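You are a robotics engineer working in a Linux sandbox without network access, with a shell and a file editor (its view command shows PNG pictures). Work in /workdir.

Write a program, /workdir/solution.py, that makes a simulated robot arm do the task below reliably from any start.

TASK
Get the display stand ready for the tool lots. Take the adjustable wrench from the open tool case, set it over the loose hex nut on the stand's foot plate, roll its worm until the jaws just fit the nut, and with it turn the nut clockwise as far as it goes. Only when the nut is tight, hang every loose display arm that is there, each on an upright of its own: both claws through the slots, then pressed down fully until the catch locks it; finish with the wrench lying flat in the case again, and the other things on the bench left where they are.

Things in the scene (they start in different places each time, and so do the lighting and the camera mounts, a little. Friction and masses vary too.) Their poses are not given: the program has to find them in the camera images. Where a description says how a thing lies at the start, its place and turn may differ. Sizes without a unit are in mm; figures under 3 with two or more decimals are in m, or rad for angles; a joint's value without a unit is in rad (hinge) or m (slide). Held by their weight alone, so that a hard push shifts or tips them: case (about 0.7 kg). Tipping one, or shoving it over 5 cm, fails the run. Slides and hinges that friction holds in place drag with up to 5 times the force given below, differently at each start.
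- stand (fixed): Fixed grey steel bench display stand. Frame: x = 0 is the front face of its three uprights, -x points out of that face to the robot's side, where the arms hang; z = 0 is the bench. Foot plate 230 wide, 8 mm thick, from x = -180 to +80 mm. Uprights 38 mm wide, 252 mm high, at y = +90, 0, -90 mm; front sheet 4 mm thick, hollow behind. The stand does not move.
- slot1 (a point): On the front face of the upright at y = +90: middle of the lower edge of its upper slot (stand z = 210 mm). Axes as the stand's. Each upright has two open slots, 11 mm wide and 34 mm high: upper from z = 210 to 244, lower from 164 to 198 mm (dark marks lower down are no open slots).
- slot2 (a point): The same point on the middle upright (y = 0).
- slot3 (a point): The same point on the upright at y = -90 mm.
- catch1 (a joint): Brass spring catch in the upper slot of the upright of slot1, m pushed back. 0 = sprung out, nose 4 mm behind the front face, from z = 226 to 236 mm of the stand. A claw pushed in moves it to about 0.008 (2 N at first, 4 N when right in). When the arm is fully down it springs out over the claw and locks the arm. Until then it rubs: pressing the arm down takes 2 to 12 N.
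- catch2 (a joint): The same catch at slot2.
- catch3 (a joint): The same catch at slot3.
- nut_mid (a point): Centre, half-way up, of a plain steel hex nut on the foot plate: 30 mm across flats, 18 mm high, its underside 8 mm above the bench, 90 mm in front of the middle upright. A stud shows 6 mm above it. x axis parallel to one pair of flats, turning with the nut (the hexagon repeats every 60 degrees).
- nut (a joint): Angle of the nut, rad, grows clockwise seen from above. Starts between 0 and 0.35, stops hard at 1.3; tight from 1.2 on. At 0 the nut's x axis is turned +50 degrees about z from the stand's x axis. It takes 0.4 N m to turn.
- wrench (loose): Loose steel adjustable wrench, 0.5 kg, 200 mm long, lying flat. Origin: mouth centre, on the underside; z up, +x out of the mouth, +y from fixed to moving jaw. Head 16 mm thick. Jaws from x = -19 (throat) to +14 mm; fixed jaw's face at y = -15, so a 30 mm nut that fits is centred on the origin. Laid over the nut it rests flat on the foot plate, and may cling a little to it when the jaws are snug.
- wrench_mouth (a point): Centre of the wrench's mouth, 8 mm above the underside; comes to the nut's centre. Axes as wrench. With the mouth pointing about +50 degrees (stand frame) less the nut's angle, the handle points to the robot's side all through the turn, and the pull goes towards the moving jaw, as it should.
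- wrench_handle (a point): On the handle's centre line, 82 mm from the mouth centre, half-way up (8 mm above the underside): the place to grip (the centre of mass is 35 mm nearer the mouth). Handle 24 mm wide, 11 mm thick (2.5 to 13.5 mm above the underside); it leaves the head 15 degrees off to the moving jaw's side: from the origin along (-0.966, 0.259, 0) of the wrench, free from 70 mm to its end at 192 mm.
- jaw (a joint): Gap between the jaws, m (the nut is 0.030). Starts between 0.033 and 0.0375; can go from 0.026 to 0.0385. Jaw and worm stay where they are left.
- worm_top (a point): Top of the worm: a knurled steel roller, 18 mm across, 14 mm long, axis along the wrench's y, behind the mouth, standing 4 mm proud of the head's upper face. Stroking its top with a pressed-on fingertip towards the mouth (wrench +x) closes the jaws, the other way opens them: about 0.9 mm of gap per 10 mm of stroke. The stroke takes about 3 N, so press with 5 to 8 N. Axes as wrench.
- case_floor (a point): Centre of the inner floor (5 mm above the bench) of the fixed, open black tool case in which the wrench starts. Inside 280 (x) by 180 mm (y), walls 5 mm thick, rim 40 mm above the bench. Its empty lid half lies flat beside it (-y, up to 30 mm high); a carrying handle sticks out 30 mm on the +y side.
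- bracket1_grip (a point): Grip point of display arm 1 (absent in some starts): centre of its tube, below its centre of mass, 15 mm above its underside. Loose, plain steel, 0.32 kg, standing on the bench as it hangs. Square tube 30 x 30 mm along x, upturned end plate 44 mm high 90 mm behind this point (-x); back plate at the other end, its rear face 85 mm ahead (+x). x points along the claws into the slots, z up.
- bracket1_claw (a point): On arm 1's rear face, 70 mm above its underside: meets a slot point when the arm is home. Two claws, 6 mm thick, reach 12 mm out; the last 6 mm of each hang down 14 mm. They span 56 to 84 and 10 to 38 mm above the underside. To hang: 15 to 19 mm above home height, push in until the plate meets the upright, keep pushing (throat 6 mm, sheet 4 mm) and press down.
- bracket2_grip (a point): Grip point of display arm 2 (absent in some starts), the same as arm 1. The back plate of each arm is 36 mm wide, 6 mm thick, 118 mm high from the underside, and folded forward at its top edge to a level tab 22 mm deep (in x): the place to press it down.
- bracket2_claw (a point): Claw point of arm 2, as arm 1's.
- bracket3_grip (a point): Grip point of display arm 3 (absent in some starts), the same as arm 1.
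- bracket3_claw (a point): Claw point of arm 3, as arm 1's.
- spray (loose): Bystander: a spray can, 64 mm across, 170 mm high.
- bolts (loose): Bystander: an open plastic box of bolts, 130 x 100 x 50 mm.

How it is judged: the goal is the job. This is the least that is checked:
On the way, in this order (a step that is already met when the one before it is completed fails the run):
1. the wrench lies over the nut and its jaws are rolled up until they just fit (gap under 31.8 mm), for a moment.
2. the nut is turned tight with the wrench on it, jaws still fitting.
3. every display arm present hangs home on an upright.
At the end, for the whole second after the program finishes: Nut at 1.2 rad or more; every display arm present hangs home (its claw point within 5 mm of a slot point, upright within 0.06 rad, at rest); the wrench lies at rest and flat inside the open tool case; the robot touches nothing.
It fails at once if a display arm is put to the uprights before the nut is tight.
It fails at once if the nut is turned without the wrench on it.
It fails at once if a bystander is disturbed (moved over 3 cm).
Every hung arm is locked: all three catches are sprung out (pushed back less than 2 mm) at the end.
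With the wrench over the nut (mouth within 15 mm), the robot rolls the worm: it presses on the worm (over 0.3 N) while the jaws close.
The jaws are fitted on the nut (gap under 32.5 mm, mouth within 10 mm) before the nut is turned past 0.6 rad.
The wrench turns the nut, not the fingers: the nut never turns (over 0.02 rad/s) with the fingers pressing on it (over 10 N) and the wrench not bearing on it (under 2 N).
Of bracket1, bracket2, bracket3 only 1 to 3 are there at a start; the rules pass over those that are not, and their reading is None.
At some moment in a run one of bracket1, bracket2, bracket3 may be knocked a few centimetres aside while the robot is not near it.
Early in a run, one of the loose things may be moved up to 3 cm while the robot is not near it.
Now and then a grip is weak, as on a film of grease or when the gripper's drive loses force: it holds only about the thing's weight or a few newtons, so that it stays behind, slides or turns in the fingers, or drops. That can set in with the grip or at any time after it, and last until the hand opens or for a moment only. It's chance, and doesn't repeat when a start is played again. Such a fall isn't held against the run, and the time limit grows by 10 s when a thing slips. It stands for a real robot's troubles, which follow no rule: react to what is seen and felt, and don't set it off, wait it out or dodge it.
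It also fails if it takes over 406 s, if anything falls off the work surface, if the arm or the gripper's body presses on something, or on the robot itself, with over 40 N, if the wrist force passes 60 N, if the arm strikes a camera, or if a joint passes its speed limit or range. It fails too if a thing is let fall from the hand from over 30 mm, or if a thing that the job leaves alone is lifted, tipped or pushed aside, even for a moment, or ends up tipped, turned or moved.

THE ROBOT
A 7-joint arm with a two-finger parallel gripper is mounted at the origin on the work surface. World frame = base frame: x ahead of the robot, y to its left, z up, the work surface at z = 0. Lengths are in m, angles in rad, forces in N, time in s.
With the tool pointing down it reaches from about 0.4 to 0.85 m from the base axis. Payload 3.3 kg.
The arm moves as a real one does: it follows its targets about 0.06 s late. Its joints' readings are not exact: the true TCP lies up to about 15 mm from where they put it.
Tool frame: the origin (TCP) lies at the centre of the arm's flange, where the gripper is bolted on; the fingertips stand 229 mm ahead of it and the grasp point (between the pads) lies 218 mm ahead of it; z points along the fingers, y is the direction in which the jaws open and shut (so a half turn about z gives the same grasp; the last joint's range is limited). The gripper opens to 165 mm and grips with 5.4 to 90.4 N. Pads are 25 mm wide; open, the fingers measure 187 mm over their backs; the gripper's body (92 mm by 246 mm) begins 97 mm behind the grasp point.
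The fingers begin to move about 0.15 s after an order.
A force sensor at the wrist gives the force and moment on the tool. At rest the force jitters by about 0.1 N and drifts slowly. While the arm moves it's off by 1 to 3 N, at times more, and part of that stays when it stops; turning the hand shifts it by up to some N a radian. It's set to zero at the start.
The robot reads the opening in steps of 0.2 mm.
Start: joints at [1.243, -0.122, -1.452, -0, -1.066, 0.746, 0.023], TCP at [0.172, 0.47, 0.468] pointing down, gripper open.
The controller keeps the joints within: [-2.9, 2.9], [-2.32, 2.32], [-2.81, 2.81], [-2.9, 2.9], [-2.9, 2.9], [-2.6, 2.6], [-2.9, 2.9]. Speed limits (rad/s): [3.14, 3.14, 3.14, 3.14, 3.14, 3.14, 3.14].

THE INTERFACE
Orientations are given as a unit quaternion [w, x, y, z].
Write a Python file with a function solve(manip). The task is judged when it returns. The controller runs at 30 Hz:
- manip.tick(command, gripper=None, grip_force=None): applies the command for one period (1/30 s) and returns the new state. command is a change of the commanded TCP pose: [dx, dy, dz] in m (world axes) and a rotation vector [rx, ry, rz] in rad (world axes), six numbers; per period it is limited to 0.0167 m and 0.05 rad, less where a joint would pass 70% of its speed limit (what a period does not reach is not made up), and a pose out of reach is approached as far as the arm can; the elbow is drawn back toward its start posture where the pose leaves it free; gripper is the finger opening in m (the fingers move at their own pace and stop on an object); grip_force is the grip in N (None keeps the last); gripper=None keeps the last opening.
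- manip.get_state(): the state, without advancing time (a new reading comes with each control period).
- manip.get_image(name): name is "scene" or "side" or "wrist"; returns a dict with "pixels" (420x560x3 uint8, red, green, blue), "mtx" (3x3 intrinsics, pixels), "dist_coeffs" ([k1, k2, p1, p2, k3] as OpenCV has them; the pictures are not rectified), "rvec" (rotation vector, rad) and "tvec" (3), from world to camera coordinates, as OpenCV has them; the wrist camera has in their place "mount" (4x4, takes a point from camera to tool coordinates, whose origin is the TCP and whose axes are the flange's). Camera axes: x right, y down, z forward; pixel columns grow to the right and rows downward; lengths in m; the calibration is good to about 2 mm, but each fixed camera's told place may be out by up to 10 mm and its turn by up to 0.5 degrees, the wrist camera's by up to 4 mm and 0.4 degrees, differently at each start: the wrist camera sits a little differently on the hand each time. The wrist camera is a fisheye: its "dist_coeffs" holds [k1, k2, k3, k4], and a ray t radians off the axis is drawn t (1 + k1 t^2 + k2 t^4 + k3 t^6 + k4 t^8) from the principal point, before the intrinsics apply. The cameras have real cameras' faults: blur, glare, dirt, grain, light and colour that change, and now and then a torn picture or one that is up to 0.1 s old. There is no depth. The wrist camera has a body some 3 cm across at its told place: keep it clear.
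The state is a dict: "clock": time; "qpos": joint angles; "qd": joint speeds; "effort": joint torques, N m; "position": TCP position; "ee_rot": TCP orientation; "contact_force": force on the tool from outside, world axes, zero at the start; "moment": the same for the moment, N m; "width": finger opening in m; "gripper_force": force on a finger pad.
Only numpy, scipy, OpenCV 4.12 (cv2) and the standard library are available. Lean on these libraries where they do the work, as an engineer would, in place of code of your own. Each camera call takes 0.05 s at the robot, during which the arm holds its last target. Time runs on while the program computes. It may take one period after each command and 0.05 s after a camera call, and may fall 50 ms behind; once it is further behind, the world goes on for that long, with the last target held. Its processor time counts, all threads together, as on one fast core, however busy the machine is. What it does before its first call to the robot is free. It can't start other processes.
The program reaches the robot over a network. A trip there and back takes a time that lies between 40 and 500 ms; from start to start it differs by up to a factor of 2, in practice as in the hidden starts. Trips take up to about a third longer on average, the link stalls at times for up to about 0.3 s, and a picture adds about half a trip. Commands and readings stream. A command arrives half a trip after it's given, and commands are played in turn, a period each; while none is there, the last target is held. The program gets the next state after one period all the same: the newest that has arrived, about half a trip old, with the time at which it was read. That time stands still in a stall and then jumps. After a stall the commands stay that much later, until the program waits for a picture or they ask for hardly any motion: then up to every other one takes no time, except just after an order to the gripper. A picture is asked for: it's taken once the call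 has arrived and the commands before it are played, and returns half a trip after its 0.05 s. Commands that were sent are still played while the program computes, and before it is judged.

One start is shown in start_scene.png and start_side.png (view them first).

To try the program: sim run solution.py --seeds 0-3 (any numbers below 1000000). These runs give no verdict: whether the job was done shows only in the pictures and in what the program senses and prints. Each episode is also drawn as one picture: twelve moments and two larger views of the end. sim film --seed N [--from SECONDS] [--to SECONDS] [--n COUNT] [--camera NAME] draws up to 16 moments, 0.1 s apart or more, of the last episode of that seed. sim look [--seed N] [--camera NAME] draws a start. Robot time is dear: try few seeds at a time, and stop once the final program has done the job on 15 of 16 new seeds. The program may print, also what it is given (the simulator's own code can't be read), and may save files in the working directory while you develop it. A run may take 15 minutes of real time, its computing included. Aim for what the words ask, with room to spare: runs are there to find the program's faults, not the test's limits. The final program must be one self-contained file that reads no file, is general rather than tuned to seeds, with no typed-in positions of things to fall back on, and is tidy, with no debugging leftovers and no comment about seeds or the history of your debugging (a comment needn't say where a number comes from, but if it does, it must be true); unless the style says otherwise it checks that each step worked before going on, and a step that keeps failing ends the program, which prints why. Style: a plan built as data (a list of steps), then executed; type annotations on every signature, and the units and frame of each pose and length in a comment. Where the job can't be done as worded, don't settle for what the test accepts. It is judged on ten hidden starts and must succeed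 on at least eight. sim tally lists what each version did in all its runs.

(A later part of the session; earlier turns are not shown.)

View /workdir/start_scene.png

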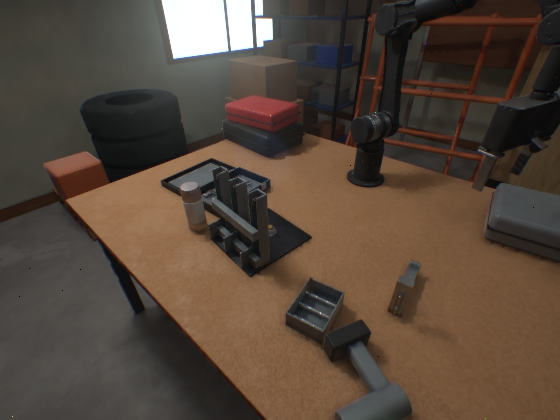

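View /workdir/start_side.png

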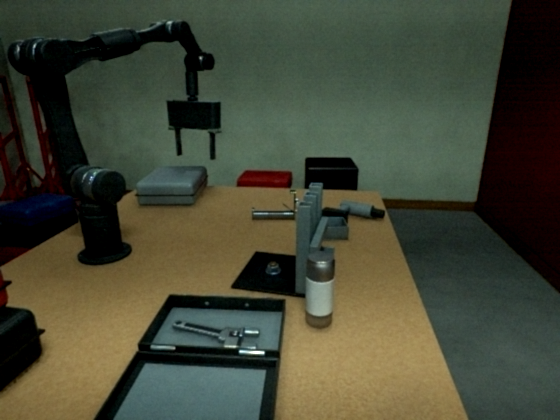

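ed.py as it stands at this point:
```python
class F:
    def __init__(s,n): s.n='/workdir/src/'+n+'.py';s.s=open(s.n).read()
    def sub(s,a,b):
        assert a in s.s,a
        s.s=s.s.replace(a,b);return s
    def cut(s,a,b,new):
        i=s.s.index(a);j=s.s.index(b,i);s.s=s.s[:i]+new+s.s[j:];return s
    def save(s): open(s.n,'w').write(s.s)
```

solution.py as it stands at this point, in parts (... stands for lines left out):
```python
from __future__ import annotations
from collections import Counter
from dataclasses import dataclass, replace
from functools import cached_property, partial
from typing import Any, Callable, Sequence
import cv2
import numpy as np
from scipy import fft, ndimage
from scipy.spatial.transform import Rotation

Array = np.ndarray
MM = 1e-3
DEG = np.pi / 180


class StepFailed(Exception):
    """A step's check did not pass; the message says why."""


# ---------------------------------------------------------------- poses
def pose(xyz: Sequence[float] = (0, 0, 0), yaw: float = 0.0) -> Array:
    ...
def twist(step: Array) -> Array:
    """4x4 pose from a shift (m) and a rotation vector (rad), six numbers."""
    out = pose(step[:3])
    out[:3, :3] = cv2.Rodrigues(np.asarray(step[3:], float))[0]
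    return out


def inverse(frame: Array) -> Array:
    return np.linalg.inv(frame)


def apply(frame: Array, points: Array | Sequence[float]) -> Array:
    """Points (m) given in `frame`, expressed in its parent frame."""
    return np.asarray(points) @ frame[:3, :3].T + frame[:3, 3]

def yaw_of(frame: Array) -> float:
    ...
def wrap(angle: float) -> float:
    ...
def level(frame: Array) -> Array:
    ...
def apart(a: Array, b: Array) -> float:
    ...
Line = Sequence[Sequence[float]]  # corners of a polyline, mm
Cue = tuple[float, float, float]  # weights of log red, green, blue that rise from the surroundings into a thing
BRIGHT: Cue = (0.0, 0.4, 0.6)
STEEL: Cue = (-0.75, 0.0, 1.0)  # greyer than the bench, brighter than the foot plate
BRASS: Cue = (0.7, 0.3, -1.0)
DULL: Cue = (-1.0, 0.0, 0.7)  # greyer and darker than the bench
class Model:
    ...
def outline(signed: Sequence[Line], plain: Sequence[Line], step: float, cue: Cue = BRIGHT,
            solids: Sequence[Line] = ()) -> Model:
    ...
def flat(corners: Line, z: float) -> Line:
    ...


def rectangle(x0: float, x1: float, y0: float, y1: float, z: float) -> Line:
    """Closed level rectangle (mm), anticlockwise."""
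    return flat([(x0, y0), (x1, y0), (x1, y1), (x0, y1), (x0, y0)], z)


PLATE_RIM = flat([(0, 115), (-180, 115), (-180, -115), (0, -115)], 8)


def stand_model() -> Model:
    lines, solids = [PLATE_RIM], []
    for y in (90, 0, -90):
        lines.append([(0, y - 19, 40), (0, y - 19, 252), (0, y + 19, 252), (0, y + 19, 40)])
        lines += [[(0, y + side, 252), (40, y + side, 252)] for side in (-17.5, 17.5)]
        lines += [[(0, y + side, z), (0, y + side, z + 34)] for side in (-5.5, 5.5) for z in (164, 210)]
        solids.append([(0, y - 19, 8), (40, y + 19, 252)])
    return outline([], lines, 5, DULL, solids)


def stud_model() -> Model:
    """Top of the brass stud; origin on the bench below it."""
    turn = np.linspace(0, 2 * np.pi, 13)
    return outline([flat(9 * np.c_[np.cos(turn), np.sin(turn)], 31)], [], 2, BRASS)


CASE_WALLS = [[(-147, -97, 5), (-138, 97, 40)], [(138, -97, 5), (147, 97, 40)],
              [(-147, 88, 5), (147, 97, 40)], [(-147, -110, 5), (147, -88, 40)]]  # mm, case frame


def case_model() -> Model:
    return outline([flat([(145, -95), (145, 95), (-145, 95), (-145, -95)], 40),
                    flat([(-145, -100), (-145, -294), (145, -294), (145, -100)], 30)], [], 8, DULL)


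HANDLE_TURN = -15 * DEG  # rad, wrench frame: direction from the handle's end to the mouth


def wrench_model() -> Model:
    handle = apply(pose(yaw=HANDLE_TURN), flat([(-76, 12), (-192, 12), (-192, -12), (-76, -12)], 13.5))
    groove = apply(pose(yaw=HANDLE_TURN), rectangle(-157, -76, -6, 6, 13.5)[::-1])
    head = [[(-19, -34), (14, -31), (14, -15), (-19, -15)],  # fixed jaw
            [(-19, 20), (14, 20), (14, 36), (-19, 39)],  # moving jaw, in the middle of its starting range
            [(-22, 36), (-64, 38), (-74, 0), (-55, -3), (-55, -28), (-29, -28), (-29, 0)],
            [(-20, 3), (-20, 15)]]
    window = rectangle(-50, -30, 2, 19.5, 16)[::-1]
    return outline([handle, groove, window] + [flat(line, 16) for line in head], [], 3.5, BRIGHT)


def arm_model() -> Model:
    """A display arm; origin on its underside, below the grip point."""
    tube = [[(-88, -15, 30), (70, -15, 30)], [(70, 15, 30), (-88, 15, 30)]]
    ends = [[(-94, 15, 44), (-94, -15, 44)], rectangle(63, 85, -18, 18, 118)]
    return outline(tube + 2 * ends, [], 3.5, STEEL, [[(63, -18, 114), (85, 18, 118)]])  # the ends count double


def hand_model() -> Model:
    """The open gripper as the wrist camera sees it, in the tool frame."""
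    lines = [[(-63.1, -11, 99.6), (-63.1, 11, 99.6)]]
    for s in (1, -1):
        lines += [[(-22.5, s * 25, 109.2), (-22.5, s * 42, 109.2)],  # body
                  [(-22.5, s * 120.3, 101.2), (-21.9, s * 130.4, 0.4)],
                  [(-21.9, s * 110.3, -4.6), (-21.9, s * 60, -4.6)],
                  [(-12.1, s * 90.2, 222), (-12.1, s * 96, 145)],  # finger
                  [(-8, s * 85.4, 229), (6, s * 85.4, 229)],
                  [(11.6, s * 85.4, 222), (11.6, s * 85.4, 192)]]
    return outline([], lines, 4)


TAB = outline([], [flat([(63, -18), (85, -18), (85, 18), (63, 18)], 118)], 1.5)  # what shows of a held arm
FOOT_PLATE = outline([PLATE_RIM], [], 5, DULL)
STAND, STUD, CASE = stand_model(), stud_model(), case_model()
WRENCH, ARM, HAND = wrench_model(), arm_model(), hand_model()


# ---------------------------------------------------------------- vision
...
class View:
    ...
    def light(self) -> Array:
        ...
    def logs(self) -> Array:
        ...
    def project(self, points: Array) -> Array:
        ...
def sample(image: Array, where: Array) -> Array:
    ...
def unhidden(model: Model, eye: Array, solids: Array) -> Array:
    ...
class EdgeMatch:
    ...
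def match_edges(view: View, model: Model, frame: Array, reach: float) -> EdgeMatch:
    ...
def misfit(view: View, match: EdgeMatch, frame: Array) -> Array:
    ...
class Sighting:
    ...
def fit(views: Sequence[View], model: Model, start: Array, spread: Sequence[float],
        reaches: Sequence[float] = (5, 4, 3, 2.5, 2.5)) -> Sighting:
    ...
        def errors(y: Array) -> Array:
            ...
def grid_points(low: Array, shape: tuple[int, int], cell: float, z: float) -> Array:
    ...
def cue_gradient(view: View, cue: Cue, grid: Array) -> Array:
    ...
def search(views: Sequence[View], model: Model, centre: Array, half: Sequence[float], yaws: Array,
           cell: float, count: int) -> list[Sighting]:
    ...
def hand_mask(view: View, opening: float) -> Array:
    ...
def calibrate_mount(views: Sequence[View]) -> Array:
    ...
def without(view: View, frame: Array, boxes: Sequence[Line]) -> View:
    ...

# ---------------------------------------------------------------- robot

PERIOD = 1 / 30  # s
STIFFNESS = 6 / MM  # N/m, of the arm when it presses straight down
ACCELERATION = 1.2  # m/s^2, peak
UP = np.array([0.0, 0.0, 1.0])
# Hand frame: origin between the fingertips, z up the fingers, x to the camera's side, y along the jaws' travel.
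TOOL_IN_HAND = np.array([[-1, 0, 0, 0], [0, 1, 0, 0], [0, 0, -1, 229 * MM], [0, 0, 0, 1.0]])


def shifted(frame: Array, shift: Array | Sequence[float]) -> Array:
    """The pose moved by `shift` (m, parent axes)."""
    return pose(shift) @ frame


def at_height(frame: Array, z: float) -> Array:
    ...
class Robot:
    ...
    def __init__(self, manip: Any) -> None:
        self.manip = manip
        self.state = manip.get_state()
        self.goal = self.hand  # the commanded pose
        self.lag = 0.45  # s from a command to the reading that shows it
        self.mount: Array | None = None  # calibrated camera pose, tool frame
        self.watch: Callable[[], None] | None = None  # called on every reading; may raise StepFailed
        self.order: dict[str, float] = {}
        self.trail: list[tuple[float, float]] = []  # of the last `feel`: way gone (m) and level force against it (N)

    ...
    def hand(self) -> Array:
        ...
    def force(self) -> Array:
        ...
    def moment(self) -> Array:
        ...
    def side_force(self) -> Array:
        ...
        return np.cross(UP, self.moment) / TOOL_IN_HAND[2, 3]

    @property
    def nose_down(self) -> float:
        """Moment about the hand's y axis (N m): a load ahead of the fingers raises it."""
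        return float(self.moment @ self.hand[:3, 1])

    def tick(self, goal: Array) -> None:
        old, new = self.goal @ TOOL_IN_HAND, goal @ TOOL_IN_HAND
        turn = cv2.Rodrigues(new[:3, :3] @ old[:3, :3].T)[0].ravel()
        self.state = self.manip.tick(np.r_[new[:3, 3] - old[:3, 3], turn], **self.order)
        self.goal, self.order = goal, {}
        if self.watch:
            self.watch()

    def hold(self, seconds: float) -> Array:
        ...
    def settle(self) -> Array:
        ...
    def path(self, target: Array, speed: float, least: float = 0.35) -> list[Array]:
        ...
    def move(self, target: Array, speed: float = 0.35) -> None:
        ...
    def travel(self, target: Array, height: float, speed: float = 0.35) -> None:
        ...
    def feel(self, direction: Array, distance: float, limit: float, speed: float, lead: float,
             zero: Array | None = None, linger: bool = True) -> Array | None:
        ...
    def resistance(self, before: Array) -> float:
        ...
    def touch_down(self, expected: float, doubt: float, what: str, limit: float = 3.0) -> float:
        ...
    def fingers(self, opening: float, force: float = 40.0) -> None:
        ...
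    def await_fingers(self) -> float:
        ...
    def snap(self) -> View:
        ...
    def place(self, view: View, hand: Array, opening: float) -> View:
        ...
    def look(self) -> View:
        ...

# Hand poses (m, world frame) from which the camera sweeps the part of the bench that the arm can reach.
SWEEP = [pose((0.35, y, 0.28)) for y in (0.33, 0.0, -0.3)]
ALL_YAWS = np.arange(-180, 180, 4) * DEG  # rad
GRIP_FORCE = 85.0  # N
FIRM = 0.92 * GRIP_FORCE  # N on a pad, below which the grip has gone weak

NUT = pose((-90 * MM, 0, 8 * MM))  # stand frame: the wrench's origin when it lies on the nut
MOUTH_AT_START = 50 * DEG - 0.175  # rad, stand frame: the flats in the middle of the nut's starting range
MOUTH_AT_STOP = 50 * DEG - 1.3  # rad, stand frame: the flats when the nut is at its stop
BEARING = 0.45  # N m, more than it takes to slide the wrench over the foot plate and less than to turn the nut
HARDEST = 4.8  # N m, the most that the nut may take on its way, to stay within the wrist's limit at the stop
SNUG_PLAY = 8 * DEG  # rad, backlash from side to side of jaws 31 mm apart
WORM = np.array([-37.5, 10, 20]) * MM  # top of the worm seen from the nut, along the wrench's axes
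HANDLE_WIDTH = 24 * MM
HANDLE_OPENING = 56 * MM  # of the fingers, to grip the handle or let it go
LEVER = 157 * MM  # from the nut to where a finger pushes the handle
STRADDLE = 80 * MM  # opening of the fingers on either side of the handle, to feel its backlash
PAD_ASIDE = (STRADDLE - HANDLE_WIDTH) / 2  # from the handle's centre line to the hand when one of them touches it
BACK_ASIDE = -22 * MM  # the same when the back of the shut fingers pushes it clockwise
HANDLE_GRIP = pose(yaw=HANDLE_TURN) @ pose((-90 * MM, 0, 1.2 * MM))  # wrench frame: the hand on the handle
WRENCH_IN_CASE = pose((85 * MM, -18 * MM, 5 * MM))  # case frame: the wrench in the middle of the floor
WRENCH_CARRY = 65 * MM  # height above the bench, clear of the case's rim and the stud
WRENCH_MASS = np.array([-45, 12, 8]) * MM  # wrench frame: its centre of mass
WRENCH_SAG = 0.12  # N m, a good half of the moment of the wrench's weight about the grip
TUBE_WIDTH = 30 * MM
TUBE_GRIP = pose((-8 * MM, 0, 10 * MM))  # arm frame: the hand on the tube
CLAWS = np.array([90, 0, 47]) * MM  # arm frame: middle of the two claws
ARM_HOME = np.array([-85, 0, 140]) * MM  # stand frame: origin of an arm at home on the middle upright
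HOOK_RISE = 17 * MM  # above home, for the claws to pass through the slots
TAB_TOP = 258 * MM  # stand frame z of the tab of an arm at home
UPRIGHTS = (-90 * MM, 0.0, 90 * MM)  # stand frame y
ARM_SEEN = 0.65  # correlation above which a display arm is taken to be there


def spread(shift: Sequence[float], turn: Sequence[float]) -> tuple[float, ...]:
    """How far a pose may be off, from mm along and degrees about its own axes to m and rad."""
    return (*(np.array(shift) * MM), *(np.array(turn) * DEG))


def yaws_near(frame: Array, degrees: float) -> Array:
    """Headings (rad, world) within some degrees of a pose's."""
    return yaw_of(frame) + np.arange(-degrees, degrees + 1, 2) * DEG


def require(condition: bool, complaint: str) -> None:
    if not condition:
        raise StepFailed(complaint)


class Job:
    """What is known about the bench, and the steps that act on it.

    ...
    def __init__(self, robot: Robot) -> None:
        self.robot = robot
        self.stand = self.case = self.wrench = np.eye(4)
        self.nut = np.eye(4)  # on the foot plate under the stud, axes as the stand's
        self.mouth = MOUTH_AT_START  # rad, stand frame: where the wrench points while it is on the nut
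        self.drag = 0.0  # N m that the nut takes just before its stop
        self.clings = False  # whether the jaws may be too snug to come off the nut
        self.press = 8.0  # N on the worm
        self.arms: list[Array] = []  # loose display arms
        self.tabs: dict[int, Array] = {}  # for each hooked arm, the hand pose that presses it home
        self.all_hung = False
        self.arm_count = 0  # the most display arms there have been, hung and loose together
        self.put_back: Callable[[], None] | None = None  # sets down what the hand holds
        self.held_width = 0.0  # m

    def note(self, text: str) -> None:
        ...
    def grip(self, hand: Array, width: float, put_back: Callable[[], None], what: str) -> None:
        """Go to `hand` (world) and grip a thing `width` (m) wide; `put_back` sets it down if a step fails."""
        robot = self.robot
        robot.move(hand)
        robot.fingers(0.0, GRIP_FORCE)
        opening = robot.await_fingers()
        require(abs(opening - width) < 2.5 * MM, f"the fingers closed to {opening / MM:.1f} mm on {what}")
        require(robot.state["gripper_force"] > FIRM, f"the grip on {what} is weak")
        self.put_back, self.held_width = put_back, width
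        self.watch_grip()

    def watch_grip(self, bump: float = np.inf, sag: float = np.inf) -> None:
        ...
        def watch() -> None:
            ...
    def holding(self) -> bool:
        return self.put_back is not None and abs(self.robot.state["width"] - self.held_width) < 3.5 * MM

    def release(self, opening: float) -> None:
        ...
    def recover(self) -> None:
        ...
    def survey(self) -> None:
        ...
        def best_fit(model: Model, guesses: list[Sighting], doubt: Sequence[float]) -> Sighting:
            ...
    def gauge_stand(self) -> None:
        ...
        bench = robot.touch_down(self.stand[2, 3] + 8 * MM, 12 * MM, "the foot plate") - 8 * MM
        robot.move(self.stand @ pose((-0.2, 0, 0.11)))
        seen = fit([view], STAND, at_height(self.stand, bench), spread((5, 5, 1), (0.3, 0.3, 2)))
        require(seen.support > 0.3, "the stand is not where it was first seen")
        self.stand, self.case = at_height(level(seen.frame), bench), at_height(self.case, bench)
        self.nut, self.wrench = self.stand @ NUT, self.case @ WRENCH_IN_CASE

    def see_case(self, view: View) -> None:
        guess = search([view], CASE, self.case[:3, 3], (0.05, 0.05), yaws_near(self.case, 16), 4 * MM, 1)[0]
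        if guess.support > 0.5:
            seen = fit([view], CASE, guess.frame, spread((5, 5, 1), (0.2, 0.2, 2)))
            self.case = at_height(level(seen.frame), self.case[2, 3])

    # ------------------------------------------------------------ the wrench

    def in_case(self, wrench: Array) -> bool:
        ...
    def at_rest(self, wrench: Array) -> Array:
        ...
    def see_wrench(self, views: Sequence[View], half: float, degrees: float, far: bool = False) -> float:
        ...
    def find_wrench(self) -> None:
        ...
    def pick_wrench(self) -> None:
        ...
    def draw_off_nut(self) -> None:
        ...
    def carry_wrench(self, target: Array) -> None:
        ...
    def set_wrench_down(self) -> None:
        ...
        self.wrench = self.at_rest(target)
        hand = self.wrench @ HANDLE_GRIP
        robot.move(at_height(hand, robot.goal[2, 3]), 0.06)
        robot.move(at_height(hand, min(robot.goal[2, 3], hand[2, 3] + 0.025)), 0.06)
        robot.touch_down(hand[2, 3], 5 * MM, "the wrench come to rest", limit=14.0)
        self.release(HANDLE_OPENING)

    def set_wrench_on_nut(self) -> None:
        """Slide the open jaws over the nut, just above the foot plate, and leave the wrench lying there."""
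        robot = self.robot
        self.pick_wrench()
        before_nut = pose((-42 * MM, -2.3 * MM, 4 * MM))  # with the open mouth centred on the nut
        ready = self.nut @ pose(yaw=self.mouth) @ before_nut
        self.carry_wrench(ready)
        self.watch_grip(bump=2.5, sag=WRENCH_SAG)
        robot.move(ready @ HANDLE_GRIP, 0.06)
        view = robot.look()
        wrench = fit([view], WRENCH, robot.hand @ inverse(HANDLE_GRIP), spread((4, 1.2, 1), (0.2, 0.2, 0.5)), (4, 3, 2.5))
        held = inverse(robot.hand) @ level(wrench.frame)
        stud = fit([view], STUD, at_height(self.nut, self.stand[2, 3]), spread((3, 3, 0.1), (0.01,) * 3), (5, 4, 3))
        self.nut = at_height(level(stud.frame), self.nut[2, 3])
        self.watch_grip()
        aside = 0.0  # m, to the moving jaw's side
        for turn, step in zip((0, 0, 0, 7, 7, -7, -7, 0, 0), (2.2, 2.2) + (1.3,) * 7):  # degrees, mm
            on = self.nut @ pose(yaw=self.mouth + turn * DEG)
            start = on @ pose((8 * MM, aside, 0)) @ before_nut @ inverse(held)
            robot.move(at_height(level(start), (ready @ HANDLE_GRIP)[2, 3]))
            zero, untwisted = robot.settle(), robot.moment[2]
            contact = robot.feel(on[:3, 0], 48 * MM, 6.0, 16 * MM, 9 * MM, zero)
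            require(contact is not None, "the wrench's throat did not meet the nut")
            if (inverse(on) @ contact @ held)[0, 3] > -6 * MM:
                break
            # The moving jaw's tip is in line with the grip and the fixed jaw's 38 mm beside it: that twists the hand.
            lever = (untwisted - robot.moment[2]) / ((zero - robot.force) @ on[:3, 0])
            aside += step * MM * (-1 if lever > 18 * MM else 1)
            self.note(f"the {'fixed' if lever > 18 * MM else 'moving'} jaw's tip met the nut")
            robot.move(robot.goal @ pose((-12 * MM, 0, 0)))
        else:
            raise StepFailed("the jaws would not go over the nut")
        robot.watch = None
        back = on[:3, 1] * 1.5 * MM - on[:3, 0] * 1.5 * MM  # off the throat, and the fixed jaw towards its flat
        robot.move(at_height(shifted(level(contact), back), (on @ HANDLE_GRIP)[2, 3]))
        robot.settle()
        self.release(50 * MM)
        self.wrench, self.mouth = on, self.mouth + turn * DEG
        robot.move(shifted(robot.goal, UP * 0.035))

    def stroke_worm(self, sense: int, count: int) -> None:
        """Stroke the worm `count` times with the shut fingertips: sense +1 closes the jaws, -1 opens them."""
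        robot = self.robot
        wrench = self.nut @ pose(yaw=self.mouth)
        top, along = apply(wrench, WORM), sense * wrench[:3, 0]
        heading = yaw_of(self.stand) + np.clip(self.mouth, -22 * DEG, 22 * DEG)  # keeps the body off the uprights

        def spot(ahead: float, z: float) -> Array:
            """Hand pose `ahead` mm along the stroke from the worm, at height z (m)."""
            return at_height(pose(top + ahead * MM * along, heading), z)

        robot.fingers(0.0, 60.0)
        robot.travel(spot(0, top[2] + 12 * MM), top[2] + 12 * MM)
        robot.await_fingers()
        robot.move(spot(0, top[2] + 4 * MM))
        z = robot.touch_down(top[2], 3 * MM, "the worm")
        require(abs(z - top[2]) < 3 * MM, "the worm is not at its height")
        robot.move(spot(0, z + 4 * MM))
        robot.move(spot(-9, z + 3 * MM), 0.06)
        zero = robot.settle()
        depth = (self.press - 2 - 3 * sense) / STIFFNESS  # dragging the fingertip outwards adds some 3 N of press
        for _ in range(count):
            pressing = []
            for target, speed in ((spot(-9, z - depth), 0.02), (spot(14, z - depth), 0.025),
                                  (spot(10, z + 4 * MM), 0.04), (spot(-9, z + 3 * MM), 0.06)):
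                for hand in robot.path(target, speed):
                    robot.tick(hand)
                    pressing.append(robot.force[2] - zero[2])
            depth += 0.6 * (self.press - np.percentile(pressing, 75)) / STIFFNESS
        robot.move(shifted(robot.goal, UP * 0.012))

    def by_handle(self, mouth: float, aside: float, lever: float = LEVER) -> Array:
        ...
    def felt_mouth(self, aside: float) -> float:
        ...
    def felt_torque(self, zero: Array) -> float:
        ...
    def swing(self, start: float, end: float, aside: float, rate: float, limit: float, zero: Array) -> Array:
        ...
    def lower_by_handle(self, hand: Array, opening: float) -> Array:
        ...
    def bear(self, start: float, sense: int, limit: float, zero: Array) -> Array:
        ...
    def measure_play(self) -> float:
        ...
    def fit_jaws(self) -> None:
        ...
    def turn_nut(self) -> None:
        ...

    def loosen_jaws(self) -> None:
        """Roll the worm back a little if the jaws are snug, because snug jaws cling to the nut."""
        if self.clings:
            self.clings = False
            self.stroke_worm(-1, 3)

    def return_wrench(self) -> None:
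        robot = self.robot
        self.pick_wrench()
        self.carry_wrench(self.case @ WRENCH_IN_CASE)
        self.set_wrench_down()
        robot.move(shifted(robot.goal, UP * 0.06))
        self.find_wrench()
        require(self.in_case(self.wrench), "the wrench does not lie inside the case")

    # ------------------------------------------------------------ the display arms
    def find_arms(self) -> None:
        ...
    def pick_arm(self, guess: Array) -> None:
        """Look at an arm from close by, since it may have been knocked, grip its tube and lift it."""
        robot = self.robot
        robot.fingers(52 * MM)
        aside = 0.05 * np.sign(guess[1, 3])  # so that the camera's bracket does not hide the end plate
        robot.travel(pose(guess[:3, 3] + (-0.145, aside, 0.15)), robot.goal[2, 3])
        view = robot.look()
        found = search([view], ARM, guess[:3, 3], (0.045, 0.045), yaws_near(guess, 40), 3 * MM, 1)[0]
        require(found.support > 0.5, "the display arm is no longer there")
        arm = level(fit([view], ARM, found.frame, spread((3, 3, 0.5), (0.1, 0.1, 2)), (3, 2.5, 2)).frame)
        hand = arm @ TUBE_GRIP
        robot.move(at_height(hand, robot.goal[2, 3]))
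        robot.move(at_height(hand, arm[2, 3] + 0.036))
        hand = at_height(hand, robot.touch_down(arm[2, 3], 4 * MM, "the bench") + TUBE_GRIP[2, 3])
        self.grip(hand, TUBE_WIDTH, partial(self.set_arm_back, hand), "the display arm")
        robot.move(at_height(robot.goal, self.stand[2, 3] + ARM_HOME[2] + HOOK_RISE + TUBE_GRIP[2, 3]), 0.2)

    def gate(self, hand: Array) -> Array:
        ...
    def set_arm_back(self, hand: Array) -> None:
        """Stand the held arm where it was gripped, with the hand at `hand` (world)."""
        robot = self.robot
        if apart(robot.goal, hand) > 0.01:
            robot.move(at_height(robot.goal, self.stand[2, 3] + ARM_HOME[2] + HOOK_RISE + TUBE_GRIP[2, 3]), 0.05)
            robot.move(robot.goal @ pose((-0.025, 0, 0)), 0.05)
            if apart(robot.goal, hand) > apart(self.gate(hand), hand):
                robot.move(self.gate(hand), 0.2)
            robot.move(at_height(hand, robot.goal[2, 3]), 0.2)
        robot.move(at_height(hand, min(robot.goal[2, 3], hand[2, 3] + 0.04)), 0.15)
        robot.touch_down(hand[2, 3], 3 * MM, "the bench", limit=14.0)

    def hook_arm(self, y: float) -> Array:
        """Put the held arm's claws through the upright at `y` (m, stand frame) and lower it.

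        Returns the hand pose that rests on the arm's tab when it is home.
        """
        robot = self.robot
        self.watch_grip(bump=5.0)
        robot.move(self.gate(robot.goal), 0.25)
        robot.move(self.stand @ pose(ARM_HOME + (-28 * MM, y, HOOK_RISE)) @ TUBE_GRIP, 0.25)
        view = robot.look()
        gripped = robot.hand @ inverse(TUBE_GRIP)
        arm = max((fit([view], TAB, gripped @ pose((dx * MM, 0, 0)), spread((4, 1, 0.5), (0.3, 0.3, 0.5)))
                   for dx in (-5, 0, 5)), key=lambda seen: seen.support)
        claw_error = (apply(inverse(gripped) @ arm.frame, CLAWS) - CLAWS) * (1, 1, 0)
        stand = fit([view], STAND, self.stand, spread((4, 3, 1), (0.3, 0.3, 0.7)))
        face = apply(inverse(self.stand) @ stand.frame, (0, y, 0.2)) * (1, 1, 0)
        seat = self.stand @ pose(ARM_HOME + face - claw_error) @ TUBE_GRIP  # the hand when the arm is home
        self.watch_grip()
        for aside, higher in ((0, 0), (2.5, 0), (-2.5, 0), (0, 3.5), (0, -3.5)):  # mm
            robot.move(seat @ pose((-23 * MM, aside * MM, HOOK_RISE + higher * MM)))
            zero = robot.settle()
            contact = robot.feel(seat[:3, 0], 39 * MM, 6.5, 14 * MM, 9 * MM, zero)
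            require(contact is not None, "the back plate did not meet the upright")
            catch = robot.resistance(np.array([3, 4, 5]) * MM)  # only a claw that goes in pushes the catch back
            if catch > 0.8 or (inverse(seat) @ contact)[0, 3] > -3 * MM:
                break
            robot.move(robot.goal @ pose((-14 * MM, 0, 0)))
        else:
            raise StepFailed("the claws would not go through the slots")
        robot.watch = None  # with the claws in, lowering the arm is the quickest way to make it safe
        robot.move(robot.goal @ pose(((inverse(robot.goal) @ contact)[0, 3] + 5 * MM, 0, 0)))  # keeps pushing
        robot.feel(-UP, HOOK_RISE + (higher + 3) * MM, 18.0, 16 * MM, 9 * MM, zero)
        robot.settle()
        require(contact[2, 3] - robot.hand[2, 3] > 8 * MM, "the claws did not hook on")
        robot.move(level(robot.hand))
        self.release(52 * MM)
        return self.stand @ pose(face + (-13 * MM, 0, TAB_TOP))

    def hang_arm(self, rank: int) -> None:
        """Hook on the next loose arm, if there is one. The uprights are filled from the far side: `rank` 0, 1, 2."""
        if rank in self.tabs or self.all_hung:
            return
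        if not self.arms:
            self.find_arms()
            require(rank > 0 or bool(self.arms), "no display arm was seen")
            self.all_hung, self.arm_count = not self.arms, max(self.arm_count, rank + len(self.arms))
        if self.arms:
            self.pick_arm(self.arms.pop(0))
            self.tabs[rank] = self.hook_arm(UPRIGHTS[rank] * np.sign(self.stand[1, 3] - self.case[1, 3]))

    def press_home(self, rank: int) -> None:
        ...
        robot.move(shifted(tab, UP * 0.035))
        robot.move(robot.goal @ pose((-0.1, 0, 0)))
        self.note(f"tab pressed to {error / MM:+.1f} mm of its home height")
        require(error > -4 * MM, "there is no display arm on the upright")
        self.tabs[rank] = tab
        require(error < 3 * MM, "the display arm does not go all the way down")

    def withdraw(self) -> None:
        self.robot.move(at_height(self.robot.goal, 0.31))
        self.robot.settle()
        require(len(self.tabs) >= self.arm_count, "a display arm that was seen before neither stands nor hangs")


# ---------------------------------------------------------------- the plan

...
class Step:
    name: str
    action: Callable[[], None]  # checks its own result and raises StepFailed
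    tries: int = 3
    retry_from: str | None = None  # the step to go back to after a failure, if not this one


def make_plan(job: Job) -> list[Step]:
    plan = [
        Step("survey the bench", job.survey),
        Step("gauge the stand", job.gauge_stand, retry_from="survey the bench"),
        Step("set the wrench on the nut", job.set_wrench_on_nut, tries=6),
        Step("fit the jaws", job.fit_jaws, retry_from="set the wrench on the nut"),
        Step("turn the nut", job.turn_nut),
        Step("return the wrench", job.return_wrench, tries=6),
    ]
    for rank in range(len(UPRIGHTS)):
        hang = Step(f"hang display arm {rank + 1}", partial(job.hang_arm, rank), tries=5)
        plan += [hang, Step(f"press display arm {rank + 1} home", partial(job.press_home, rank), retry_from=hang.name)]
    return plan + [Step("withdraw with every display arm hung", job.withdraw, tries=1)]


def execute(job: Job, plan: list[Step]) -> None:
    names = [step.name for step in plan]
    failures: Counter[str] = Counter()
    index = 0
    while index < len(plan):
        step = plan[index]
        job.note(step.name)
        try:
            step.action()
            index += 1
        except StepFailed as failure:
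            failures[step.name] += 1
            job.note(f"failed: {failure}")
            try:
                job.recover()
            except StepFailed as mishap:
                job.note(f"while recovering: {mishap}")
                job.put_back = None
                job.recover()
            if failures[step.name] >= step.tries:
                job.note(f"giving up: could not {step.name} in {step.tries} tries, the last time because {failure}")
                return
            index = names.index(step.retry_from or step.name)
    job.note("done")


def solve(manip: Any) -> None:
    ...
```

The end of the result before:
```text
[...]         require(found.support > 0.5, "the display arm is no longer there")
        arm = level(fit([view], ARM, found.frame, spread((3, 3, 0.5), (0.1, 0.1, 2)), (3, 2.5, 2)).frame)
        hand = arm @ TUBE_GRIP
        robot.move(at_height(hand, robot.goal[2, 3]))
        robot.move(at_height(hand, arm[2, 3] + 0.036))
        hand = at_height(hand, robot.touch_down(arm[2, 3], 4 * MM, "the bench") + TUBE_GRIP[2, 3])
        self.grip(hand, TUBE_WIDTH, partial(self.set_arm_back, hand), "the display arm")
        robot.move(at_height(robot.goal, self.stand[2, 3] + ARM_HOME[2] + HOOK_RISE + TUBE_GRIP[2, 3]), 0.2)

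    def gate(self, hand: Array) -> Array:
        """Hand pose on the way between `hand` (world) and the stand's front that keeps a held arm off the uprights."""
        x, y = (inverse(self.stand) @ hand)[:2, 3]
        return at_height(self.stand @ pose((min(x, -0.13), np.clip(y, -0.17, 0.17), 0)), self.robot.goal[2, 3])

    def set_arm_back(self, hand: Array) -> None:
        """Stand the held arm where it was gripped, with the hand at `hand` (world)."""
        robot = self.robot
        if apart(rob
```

```bash
cd /workdir && python3 - <<'E'
from ed import F
a=F('a_geom')
a.s='''"""Tighten the nut of a display stand with an adjustable wrench, then hang the loose display arms.

The plan is a list of steps (`make_plan`) that `execute` runs. Each step checks its own result; after a failure
whatever is held is set down and the step is tried again, and a step that keeps failing ends the program.
Things are found by matching outline models to the wrist camera's pictures; heights, the jaws' fit and the
nut's stop are felt with the wrist's force sensor.

Units: m, rad, N and s, unless a comment says otherwise. A pose is a 4x4 matrix. Frames:
  world   the robot's base, as its joint readings have it; z up
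  tool    the flange; z along the fingers
  hand    between the fingertips; z up the fingers, x to the camera's side, y along the jaws' travel
  stand   on the bench below the middle upright's front face; x into that face, z up
  case    on the bench below the middle of its floor; x along it, y from the lid to the carrying handle
  wrench  mouth centre, on the underside; x out of the mouth, y from the fixed to the moving jaw
  arm     a display arm's underside, below its grip point; x along the claws, z up
"""
'''+a.s
a.sub("MM = 1e-3\nDEG = np.pi / 180","MM = 1e-3  # m\nDEG = np.pi / 180  # rad").sub('''def inverse(frame: Array) -> Array:
''','''def inverse(frame: Array) -> Array:
    """The parent's pose (m) in `frame`."""
''').save()
b=F('b_models')
b.sub("(0, -115)], 8)\n","(0, -115)], 8)  # mm, stand frame\n").sub('''def stand_model() -> Model:
''','''def stand_model() -> Model:
    """Foot plate, uprights and slots; mm, stand frame."""
''').sub('"""Top of the brass stud; origin on the bench below it."""','"""Top of the brass stud; mm, origin on the bench below it, axes as the stand\'s."""').sub('''def case_model() -> Model:
''','''def case_model() -> Model:
    """Outer rims of the case and its lid; mm, case frame."""
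''').sub('''def wrench_model() -> Model:
''','''def wrench_model() -> Model:
    """Upper face of the wrench, with the dark groove in its handle and the worm's window; mm, wrench frame."""
''').sub('"""A display arm; origin on its underside, below the grip point."""','"""Tube, end plate and tab of a display arm; mm, arm frame."""').sub("as the wrist camera sees it, in the tool frame.","as the wrist camera sees it; mm, tool frame.").sub("1.5)  # what shows of a held arm","1.5)  # mm, arm frame: all that shows when held").save()
d=F('d_robot')
d.sub("# Hand frame: origin between the fingertips, z up the fingers, x to the camera's side, y along the jaws' travel.\n","").sub("[0, 0, 0, 1.0]])\n","[0, 0, 0, 1.0]])  # m, hand frame\n").sub('''    def tick(self, goal: Array) -> None:
''','''    def tick(self, goal: Array) -> None:
        """Command the pose `goal` for one period."""
''').sub("calibrated camera pose, tool frame","calibrated camera pose, m, tool frame").save()
f=F('e_job')
f.cut("NUT = pose(","\n\ndef spread",'''NUT = pose((-90 * MM, 0, 8 * MM))  # m, stand frame: the wrench's origin when it lies on the nut
MOUTH_AT_START = 50 * DEG - 0.175  # rad, stand frame: the flats in the middle of the nut's starting range
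MOUTH_AT_STOP = 50 * DEG - 1.3  # rad, stand frame: the flats when the nut is at its stop
BEARING = 0.45  # N m, more than it takes to slide the wrench over the foot plate and less than to turn the nut
HARDEST = 4.8  # N m, the most that the nut may take on its way, to stay within the wrist's limit at the stop
SNUG_PLAY = 8 * DEG  # rad, backlash from side to side of jaws about 31 mm apart
WORM = np.array([-37.5, 10, 20]) * MM  # m, top of the worm seen from the nut, along the wrench's axes
HANDLE_WIDTH = 24 * MM  # m
HANDLE_OPENING = 56 * MM  # m, of the fingers, to grip the handle or let it go
LEVER = 157 * MM  # m, from the nut to where a finger pushes the handle
STRADDLE = 80 * MM  # m, opening of the fingers on either side of the handle, to feel its backlash
PAD_ASIDE = (STRADDLE - HANDLE_WIDTH) / 2  # m, from the handle's centre line to the hand when one of them touches it
BACK_ASIDE = -22 * MM  # m, the same when the back of the shut fingers pushes it clockwise
HANDLE_GRIP = pose(yaw=HANDLE_TURN) @ pose((-90 * MM, 0, 1.2 * MM))  # m, wrench frame: the hand on the handle
BEFORE_NUT = pose((-42 * MM, -2.3 * MM, 4 * MM))  # m, from the wrench on the nut: drawn back, its open mouth centred
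WRENCH_IN_CASE = pose((85 * MM, -18 * MM, 5 * MM))  # m, case frame: the wrench in the middle of the floor
WRENCH_CARRY = 65 * MM  # m above the bench, clear of the case's rim and the stud
WRENCH_MASS = np.array([-45, 12, 8]) * MM  # m, wrench frame: its centre of mass
WRENCH_SAG = 0.12  # N m, a good half of the moment of the wrench's weight about the grip

TUBE_WIDTH = 30 * MM  # m
TUBE_OPENING = 52 * MM  # m, of the fingers, to grip the tube or let it go
TUBE_GRIP = pose((-8 * MM, 0, 10 * MM))  # m, arm frame: the hand on the tube
CLAWS = np.array([90, 0, 47]) * MM  # m, arm frame: middle of the two claws
ARM_HOME = np.array([-85, 0, 140]) * MM  # m, stand frame: origin of an arm at home on the middle upright
HOOK_RISE = 17 * MM  # m above home, for the claws to pass through the slots
ARM_CARRY = ARM_HOME[2] + HOOK_RISE + TUBE_GRIP[2, 3]  # m, the hand above the bench when the claws face the slots
TAB_TOP = 258 * MM  # m, stand frame z of the tab of an arm at home
UPRIGHTS = (-90 * MM, 0.0, 90 * MM)  # m, stand frame y
ARM_SEEN = 0.65  # correlation above which a display arm is taken to be there
''')
f.sub("self.stand[2, 3] + ARM_HOME[2] + HOOK_RISE + TUBE_GRIP[2, 3]","self.stand[2, 3] + ARM_CARRY").sub("robot.fingers(52 * MM)","robot.fingers(TUBE_OPENING)").sub("self.release(52 * MM)","self.release(TUBE_OPENING)")
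f.sub('''complaint: str) -> None:
''','''complaint: str) -> None:
    """Fail the current step unless the condition holds."""
''')
f.sub('''        self.held_width = 0.0  # m
''','').sub("self.put_back, self.held_width = put_back, width","self.put_back = put_back")
f.sub('''        return self.put_back is not None and abs(self.robot.state["width"] - self.held_width) < 3.5 * MM''','''        """Whether the thing that was gripped is still between the fingers."""
        return self.put_back is not None and self.robot.state["width"] > 4 * MM''')
f.sub('''    def see_case(self, view: View) -> None:
''','''    def see_case(self, view: View) -> None:
        """Follow the case if it has been moved."""
''').sub('''    def return_wrench(self) -> None:
''','''    def return_wrench(self) -> None:
        """Take the wrench off the nut, lay it in the case, and see that it lies there."""
''').sub('''    def withdraw(self) -> None:
''','''    def withdraw(self) -> None:
        """Lift the hand clear, and check that no display arm was lost on the way."""
''').sub('''def execute(job: Job, plan: list[Step]) -> None:
''','''def execute(job: Job, plan: list[Step]) -> None:
    """Run the steps in turn; after a failure recover and try again, until a step has used up its tries."""
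''').sub('''def make_plan(job: Job) -> list[Step]:
''','''def make_plan(job: Job) -> list[Step]:
    """The whole job. The steps for display arms that are not there do nothing."""
''')
f.cut('''    def set_wrench_on_nut''','''    def stroke_worm''','''    def set_wrench_on_nut(self) -> None:
        """Slide the open jaws over the nut, just above the foot plate, and leave the wrench lying there."""
        robot = self.robot
        self.pick_wrench()
        ready = self.nut @ pose(yaw=self.mouth) @ BEFORE_NUT
        self.carry_wrench(ready)
        self.watch_grip(bump=2.5, sag=WRENCH_SAG)
        robot.move(ready @ HANDLE_GRIP, 0.06)
        view = robot.look()
        gripped = robot.hand @ inverse(HANDLE_GRIP)
        wrench = fit([view], WRENCH, gripped, spread((4, 1.2, 1), (0.2, 0.2, 0.5)), (4, 3, 2.5))
        stud = fit([view], STUD, at_height(self.nut, self.stand[2, 3]), spread((3, 3, 0.1), (0.01,) * 3), (5, 4, 3))
        self.nut = at_height(level(stud.frame), self.nut[2, 3])
        self.watch_grip()
        contact = self.slide_over_nut(inverse(robot.hand) @ level(wrench.frame), (ready @ HANDLE_GRIP)[2, 3])
        robot.watch = None
        self.wrench = self.nut @ pose(yaw=self.mouth)
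        back = self.wrench[:3, :2] @ (-1.5 * MM, 1.5 * MM)  # off the throat, and the fixed jaw towards its flat
        robot.move(at_height(shifted(level(contact), back), (self.wrench @ HANDLE_GRIP)[2, 3]))
        robot.settle()
        self.release(50 * MM)
        robot.move(shifted(robot.goal, UP * 0.035))

    def slide_over_nut(self, held: Array, z: float) -> Array:
        """Push the wrench, `held` in the hand frame, at the hand height `z` (m, world) until its throat meets the nut.

        Returns the hand's pose then (world). A jaw's tip that meets the nut instead is moved aside for the next try.
        """
        robot, aside = self.robot, 0.0  # m, to the moving jaw's side
        for turn, step in zip((0, 0, 0, 7, 7, -7, -7, 0, 0), (2.2, 2.2) + (1.3,) * 7):  # degrees, mm
            on = self.nut @ pose(yaw=self.mouth + turn * DEG)
            robot.move(at_height(level(on @ pose((8 * MM, aside, 0)) @ BEFORE_NUT @ inverse(held)), z))
            zero, untwisted = robot.settle(), robot.moment[2]
            contact = robot.feel(on[:3, 0], 48 * MM, 6.0, 16 * MM, 9 * MM, zero)
            require(contact is not None, "the wrench's throat did not meet the nut")
            if (inverse(on) @ contact @ held)[0, 3] > -6 * MM:
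                self.mouth += turn * DEG
                return contact
            # The moving jaw's tip is in line with the grip and the fixed jaw's 38 mm beside it: that twists the hand.
            fixed_jaw = (untwisted - robot.moment[2]) / ((zero - robot.force) @ on[:3, 0]) > 18 * MM
            self.note(f"the {'fixed' if fixed_jaw else 'moving'} jaw's tip met the nut")
            aside += (-step if fixed_jaw else step) * MM
            robot.move(robot.goal @ pose((-12 * MM, 0, 0)))
        raise StepFailed("the jaws would not go over the nut")

''')
f.sub('''        require(self.in_case(self.wrench), "the wrench does not lie inside the case")
''','''        require(self.in_case(self.wrench), "the wrench does not lie inside the case")
        self.note("the wrench is seen lying in the case")
''')
f.sub('''        if not self.arms:
            self.find_arms()''','''        if not self.arms:
            self.find_arms()''')
f.save()
E
cat src/[a-z]_*.py > solution.py; awk 'length>120{print FILENAME":"FNR}' solution.py; python3 -m pyflakes solution.py 2>&1 | head; python3 - <<'E'
import ast
t=ast.parse(open('/workdir/solution.py').read())
for n in ast.walk(t):
    if isinstance(n,ast.FunctionDef):
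        if n.returns is None or any(a.annotation is None and a.arg!='self' for a in n.args.args): print('unannotated',n.name)
names={n.id for n in ast.walk(t) if isinstance(n,ast.Name) and isinstance(n.ctx,ast.Load)}|{n.attr for n in ast.walk(t) if isinstance(n,ast.Attribute)}
for n in ast.walk(t):
    if isinstance(n,ast.FunctionDef) and n.name not in names: print('unused',n.name)
    if isinstance(n,ast.Name) and isinstance(n.ctx,ast.Store) and n.id not in names: print('unused var',n.id)
    if isinstance(n,ast.alias) and (n.asname or n.name) not in names: print('unused import',n.name)
E
sed -n '/def set_arm_back/,$p' solution.py; grep -n -i -E "dbg|seed" solution.py; nproc
```

```text
solution.py:198
unused import annotations
unused __init__
unused __init__
unused var _
unused var _
unused var _
unused var _
unused var _
    def set_arm_back(self, hand: Array) -> None:
        """Stand the held arm where it was gripped, with the hand at `hand` (world)."""
        robot = self.robot
        if apart(robot.goal, hand) > 0.01:
            robot.move(at_height(robot.goal, self.stand[2, 3] + ARM_CARRY), 0.05)
            robot.move(robot.goal @ pose((-0.025, 0, 0)), 0.05)
            if apart(robot.goal, hand) > apart(self.gate(hand), hand):
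                robot.move(self.gate(hand), 0.2)
            robot.move(at_height(hand, robot.goal[2, 3]), 0.2)
        robot.move(at_height(hand, min(robot.goal[2, 3], hand[2, 3] + 0.04)), 0.15)
        robot.touch_down(hand[2, 3], 3 * MM, "the bench", limit=14.0)

    def hook_arm(self, y: float) -> Array:
        """Put the held arm's claws through the upright at `y` (m, stand frame) and lower it.

        Returns the hand pose that rests on the arm's tab when it is home.
        """
        robot = self.robot
        self.watch_grip(bump=5.0)
        robot.move(self.gate(robot.goal), 0.25)
        robot.move(self.stand @ pose(ARM_HOME + (-28 * MM, y, HOOK_RISE)) @ TUBE_GRIP, 0.25)
        view = robot.look()
        gripped = robot.hand @ inverse(TUBE_GRIP)
        arm = max((fit([view], TAB, gripped @ pose((dx * MM, 0, 0)), spread((4, 1, 0.5), (0.3, 0.3, 0.5)))
                   for dx in (-5, 0, 5)), key=lambda seen: seen.support)
        claw_error = (apply(inverse(gripped) @ arm.frame, CLAWS) - CLAWS) * (1, 1, 0)
        stand = fit([view], STAND, self.stand, spread((4, 3, 1), (0.3, 0.3, 0.7)))
        face = apply(inverse(self.stand) @ stand.frame, (0, y, 0.2)) * (1, 1, 0)
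        seat = self.stand @ pose(ARM_HOME + face - claw_error) @ TUBE_GRIP  # the hand when the arm is home
        self.watch_grip()
        for aside, higher in ((0, 0), (2.5, 0), (-2.5, 0), (0, 3.5), (0, -3.5)):  # mm
            robot.move(seat @ pose((-23 * MM, aside * MM, HOOK_RISE + higher * MM)))
            zero = robot.settle()
            contact = robot.feel(seat[:3, 0], 39 * MM, 6.5, 14 * MM, 9 * MM, zero)
            require(contact is not None, "the back plate did not meet the upright")
            catch = robot.resistance(np.array([3, 4, 5]) * MM)  # only a claw that goes in pushes the catch back
            if catch > 0.8 or (inverse(seat) @ contact)[0, 3] > -3 * MM:
                break
            robot.move(robot.goal @ pose((-14 * MM, 0, 0)))
        else:
            raise StepFailed("the claws would not go through the slots")
        robot.watch = None  # with the claws in, lowering the arm is the quickest way to make it safe
        robot.move(robot.goal @ pose(((inverse(robot.goal) @ contact)[0, 3] + 5 * MM, 0, 0)))  # keeps pushing
        robot.feel(-UP, HOOK_RISE + (higher + 3) * MM, 18.0, 16 * MM, 9 * MM, zero)
        robot.settle()
        require(contact[2, 3] - robot.hand[2, 3] > 8 * MM, "the claws did not hook on")
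        robot.move(level(robot.hand))
        self.release(TUBE_OPENING)
        return self.stand @ pose(face + (-13 * MM, 0, TAB_TOP))

    def hang_arm(self, rank: int) -> None:
        """Hook on the next loose arm, if there is one. The uprights are filled from the far side: `rank` 0, 1, 2."""
        if rank in self.tabs or self.all_hung:
            return
        if not self.arms:
            self.find_arms()
            require(rank > 0 or bool(self.arms), "no display arm was seen")
            self.all_hung, self.arm_count = not self.arms, max(self.arm_count, rank + len(self.arms))
        if self.arms:
            self.pick_arm(self.arms.pop(0))
            self.tabs[rank] = self.hook_arm(UPRIGHTS[rank] * np.sign(self.stand[1, 3] - self.case[1, 3]))

    def press_home(self, rank: int) -> None:
        """Press on a hooked arm's tab, harder than the catch can rub, until it stands still at its home height."""
        if rank not in self.tabs:
            return
        robot, tab = self.robot, self.tabs.pop(rank)
        robot.move(at_height(robot.goal, tab[2, 3] + 0.03))
        robot.fingers(0.01)
        robot.move(shifted(tab, UP * 0.025))
        robot.move(shifted(tab, UP * 0.016))
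        error = robot.touch_down(tab[2, 3], 2 * MM, "the tab", limit=20.0) - tab[2, 3]
        if error > MM:
            robot.move(shifted(tab, UP * (error + 2 * MM)))
            error = robot.touch_down(tab[2, 3], error, "the tab", limit=32.0) - tab[2, 3]
        robot.move(shifted(tab, UP * 0.035))
        robot.move(robot.goal @ pose((-0.1, 0, 0)))
        self.note(f"tab pressed to {error / MM:+.1f} mm of its home height")
        require(error > -4 * MM, "there is no display arm on the upright")
        self.tabs[rank] = tab
        require(error < 3 * MM, "the display arm does not go all the way down")

    def withdraw(self) -> None:
        """Lift the hand clear, and check that no display arm was lost on the way."""
        self.robot.move(at_height(self.robot.goal, 0.31))
        self.robot.settle()
        require(len(self.tabs) >= self.arm_count, "a display arm that was seen before neither stands nor hangs")


# ---------------------------------------------------------------- the plan

@dataclass(frozen=True)
class Step:
    name: str
    action: Callable[[], None]  # checks its own result and raises StepFailed
    tries: int = 3
    retry_from: str | None = None  # the step to go back to after a failure, if not this one


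def make_plan(job: Job) -> list[Step]:
    """The whole job. The steps for display arms that are not there do nothing."""
    plan = [
        Step("survey the bench", job.survey),
        Step("gauge the stand", job.gauge_stand, retry_from="survey the bench"),
        Step("set the wrench on the nut", job.set_wrench_on_nut, tries=6),
        Step("fit the jaws", job.fit_jaws, retry_from="set the wrench on the nut"),
        Step("turn the nut", job.turn_nut),
        Step("return the wrench", job.return_wrench, tries=6),
    ]
    for rank in range(len(UPRIGHTS)):
        hang = Step(f"hang display arm {rank + 1}", partial(job.hang_arm, rank), tries=5)
        plan += [hang, Step(f"press display arm {rank + 1} home", partial(job.press_home, rank), retry_from=hang.name)]
    return plan + [Step("withdraw with every display arm hung", job.withdraw, tries=1)]


def execute(job: Job, plan: list[Step]) -> None:
    """Run the steps in turn; after a failure recover and try again, until a step has used up its tries."""
    names = [step.name for step in plan]
    failures: Counter[str] = Counter()
    index = 0
    while index < len(plan):
        step = plan[index]
        job.note(step.name)
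        try:
            step.action()
            index += 1
        except StepFailed as failure:
            failures[step.name] += 1
            job.note(f"failed: {failure}")
            try:
                job.recover()
            except StepFailed as mishap:
                job.note(f"while recovering: {mishap}")
                job.put_back = None
                job.recover()
            if failures[step.name] >= step.tries:
                job.note(f"giving up: could not {step.name} in {step.tries} tries, the last time because {failure}")
                return
            index = names.index(step.retry_from or step.name)
    job.note("done")


def solve(manip: Any) -> None:
    job = Job(Robot(manip))
    execute(job, make_plan(job))
4
```

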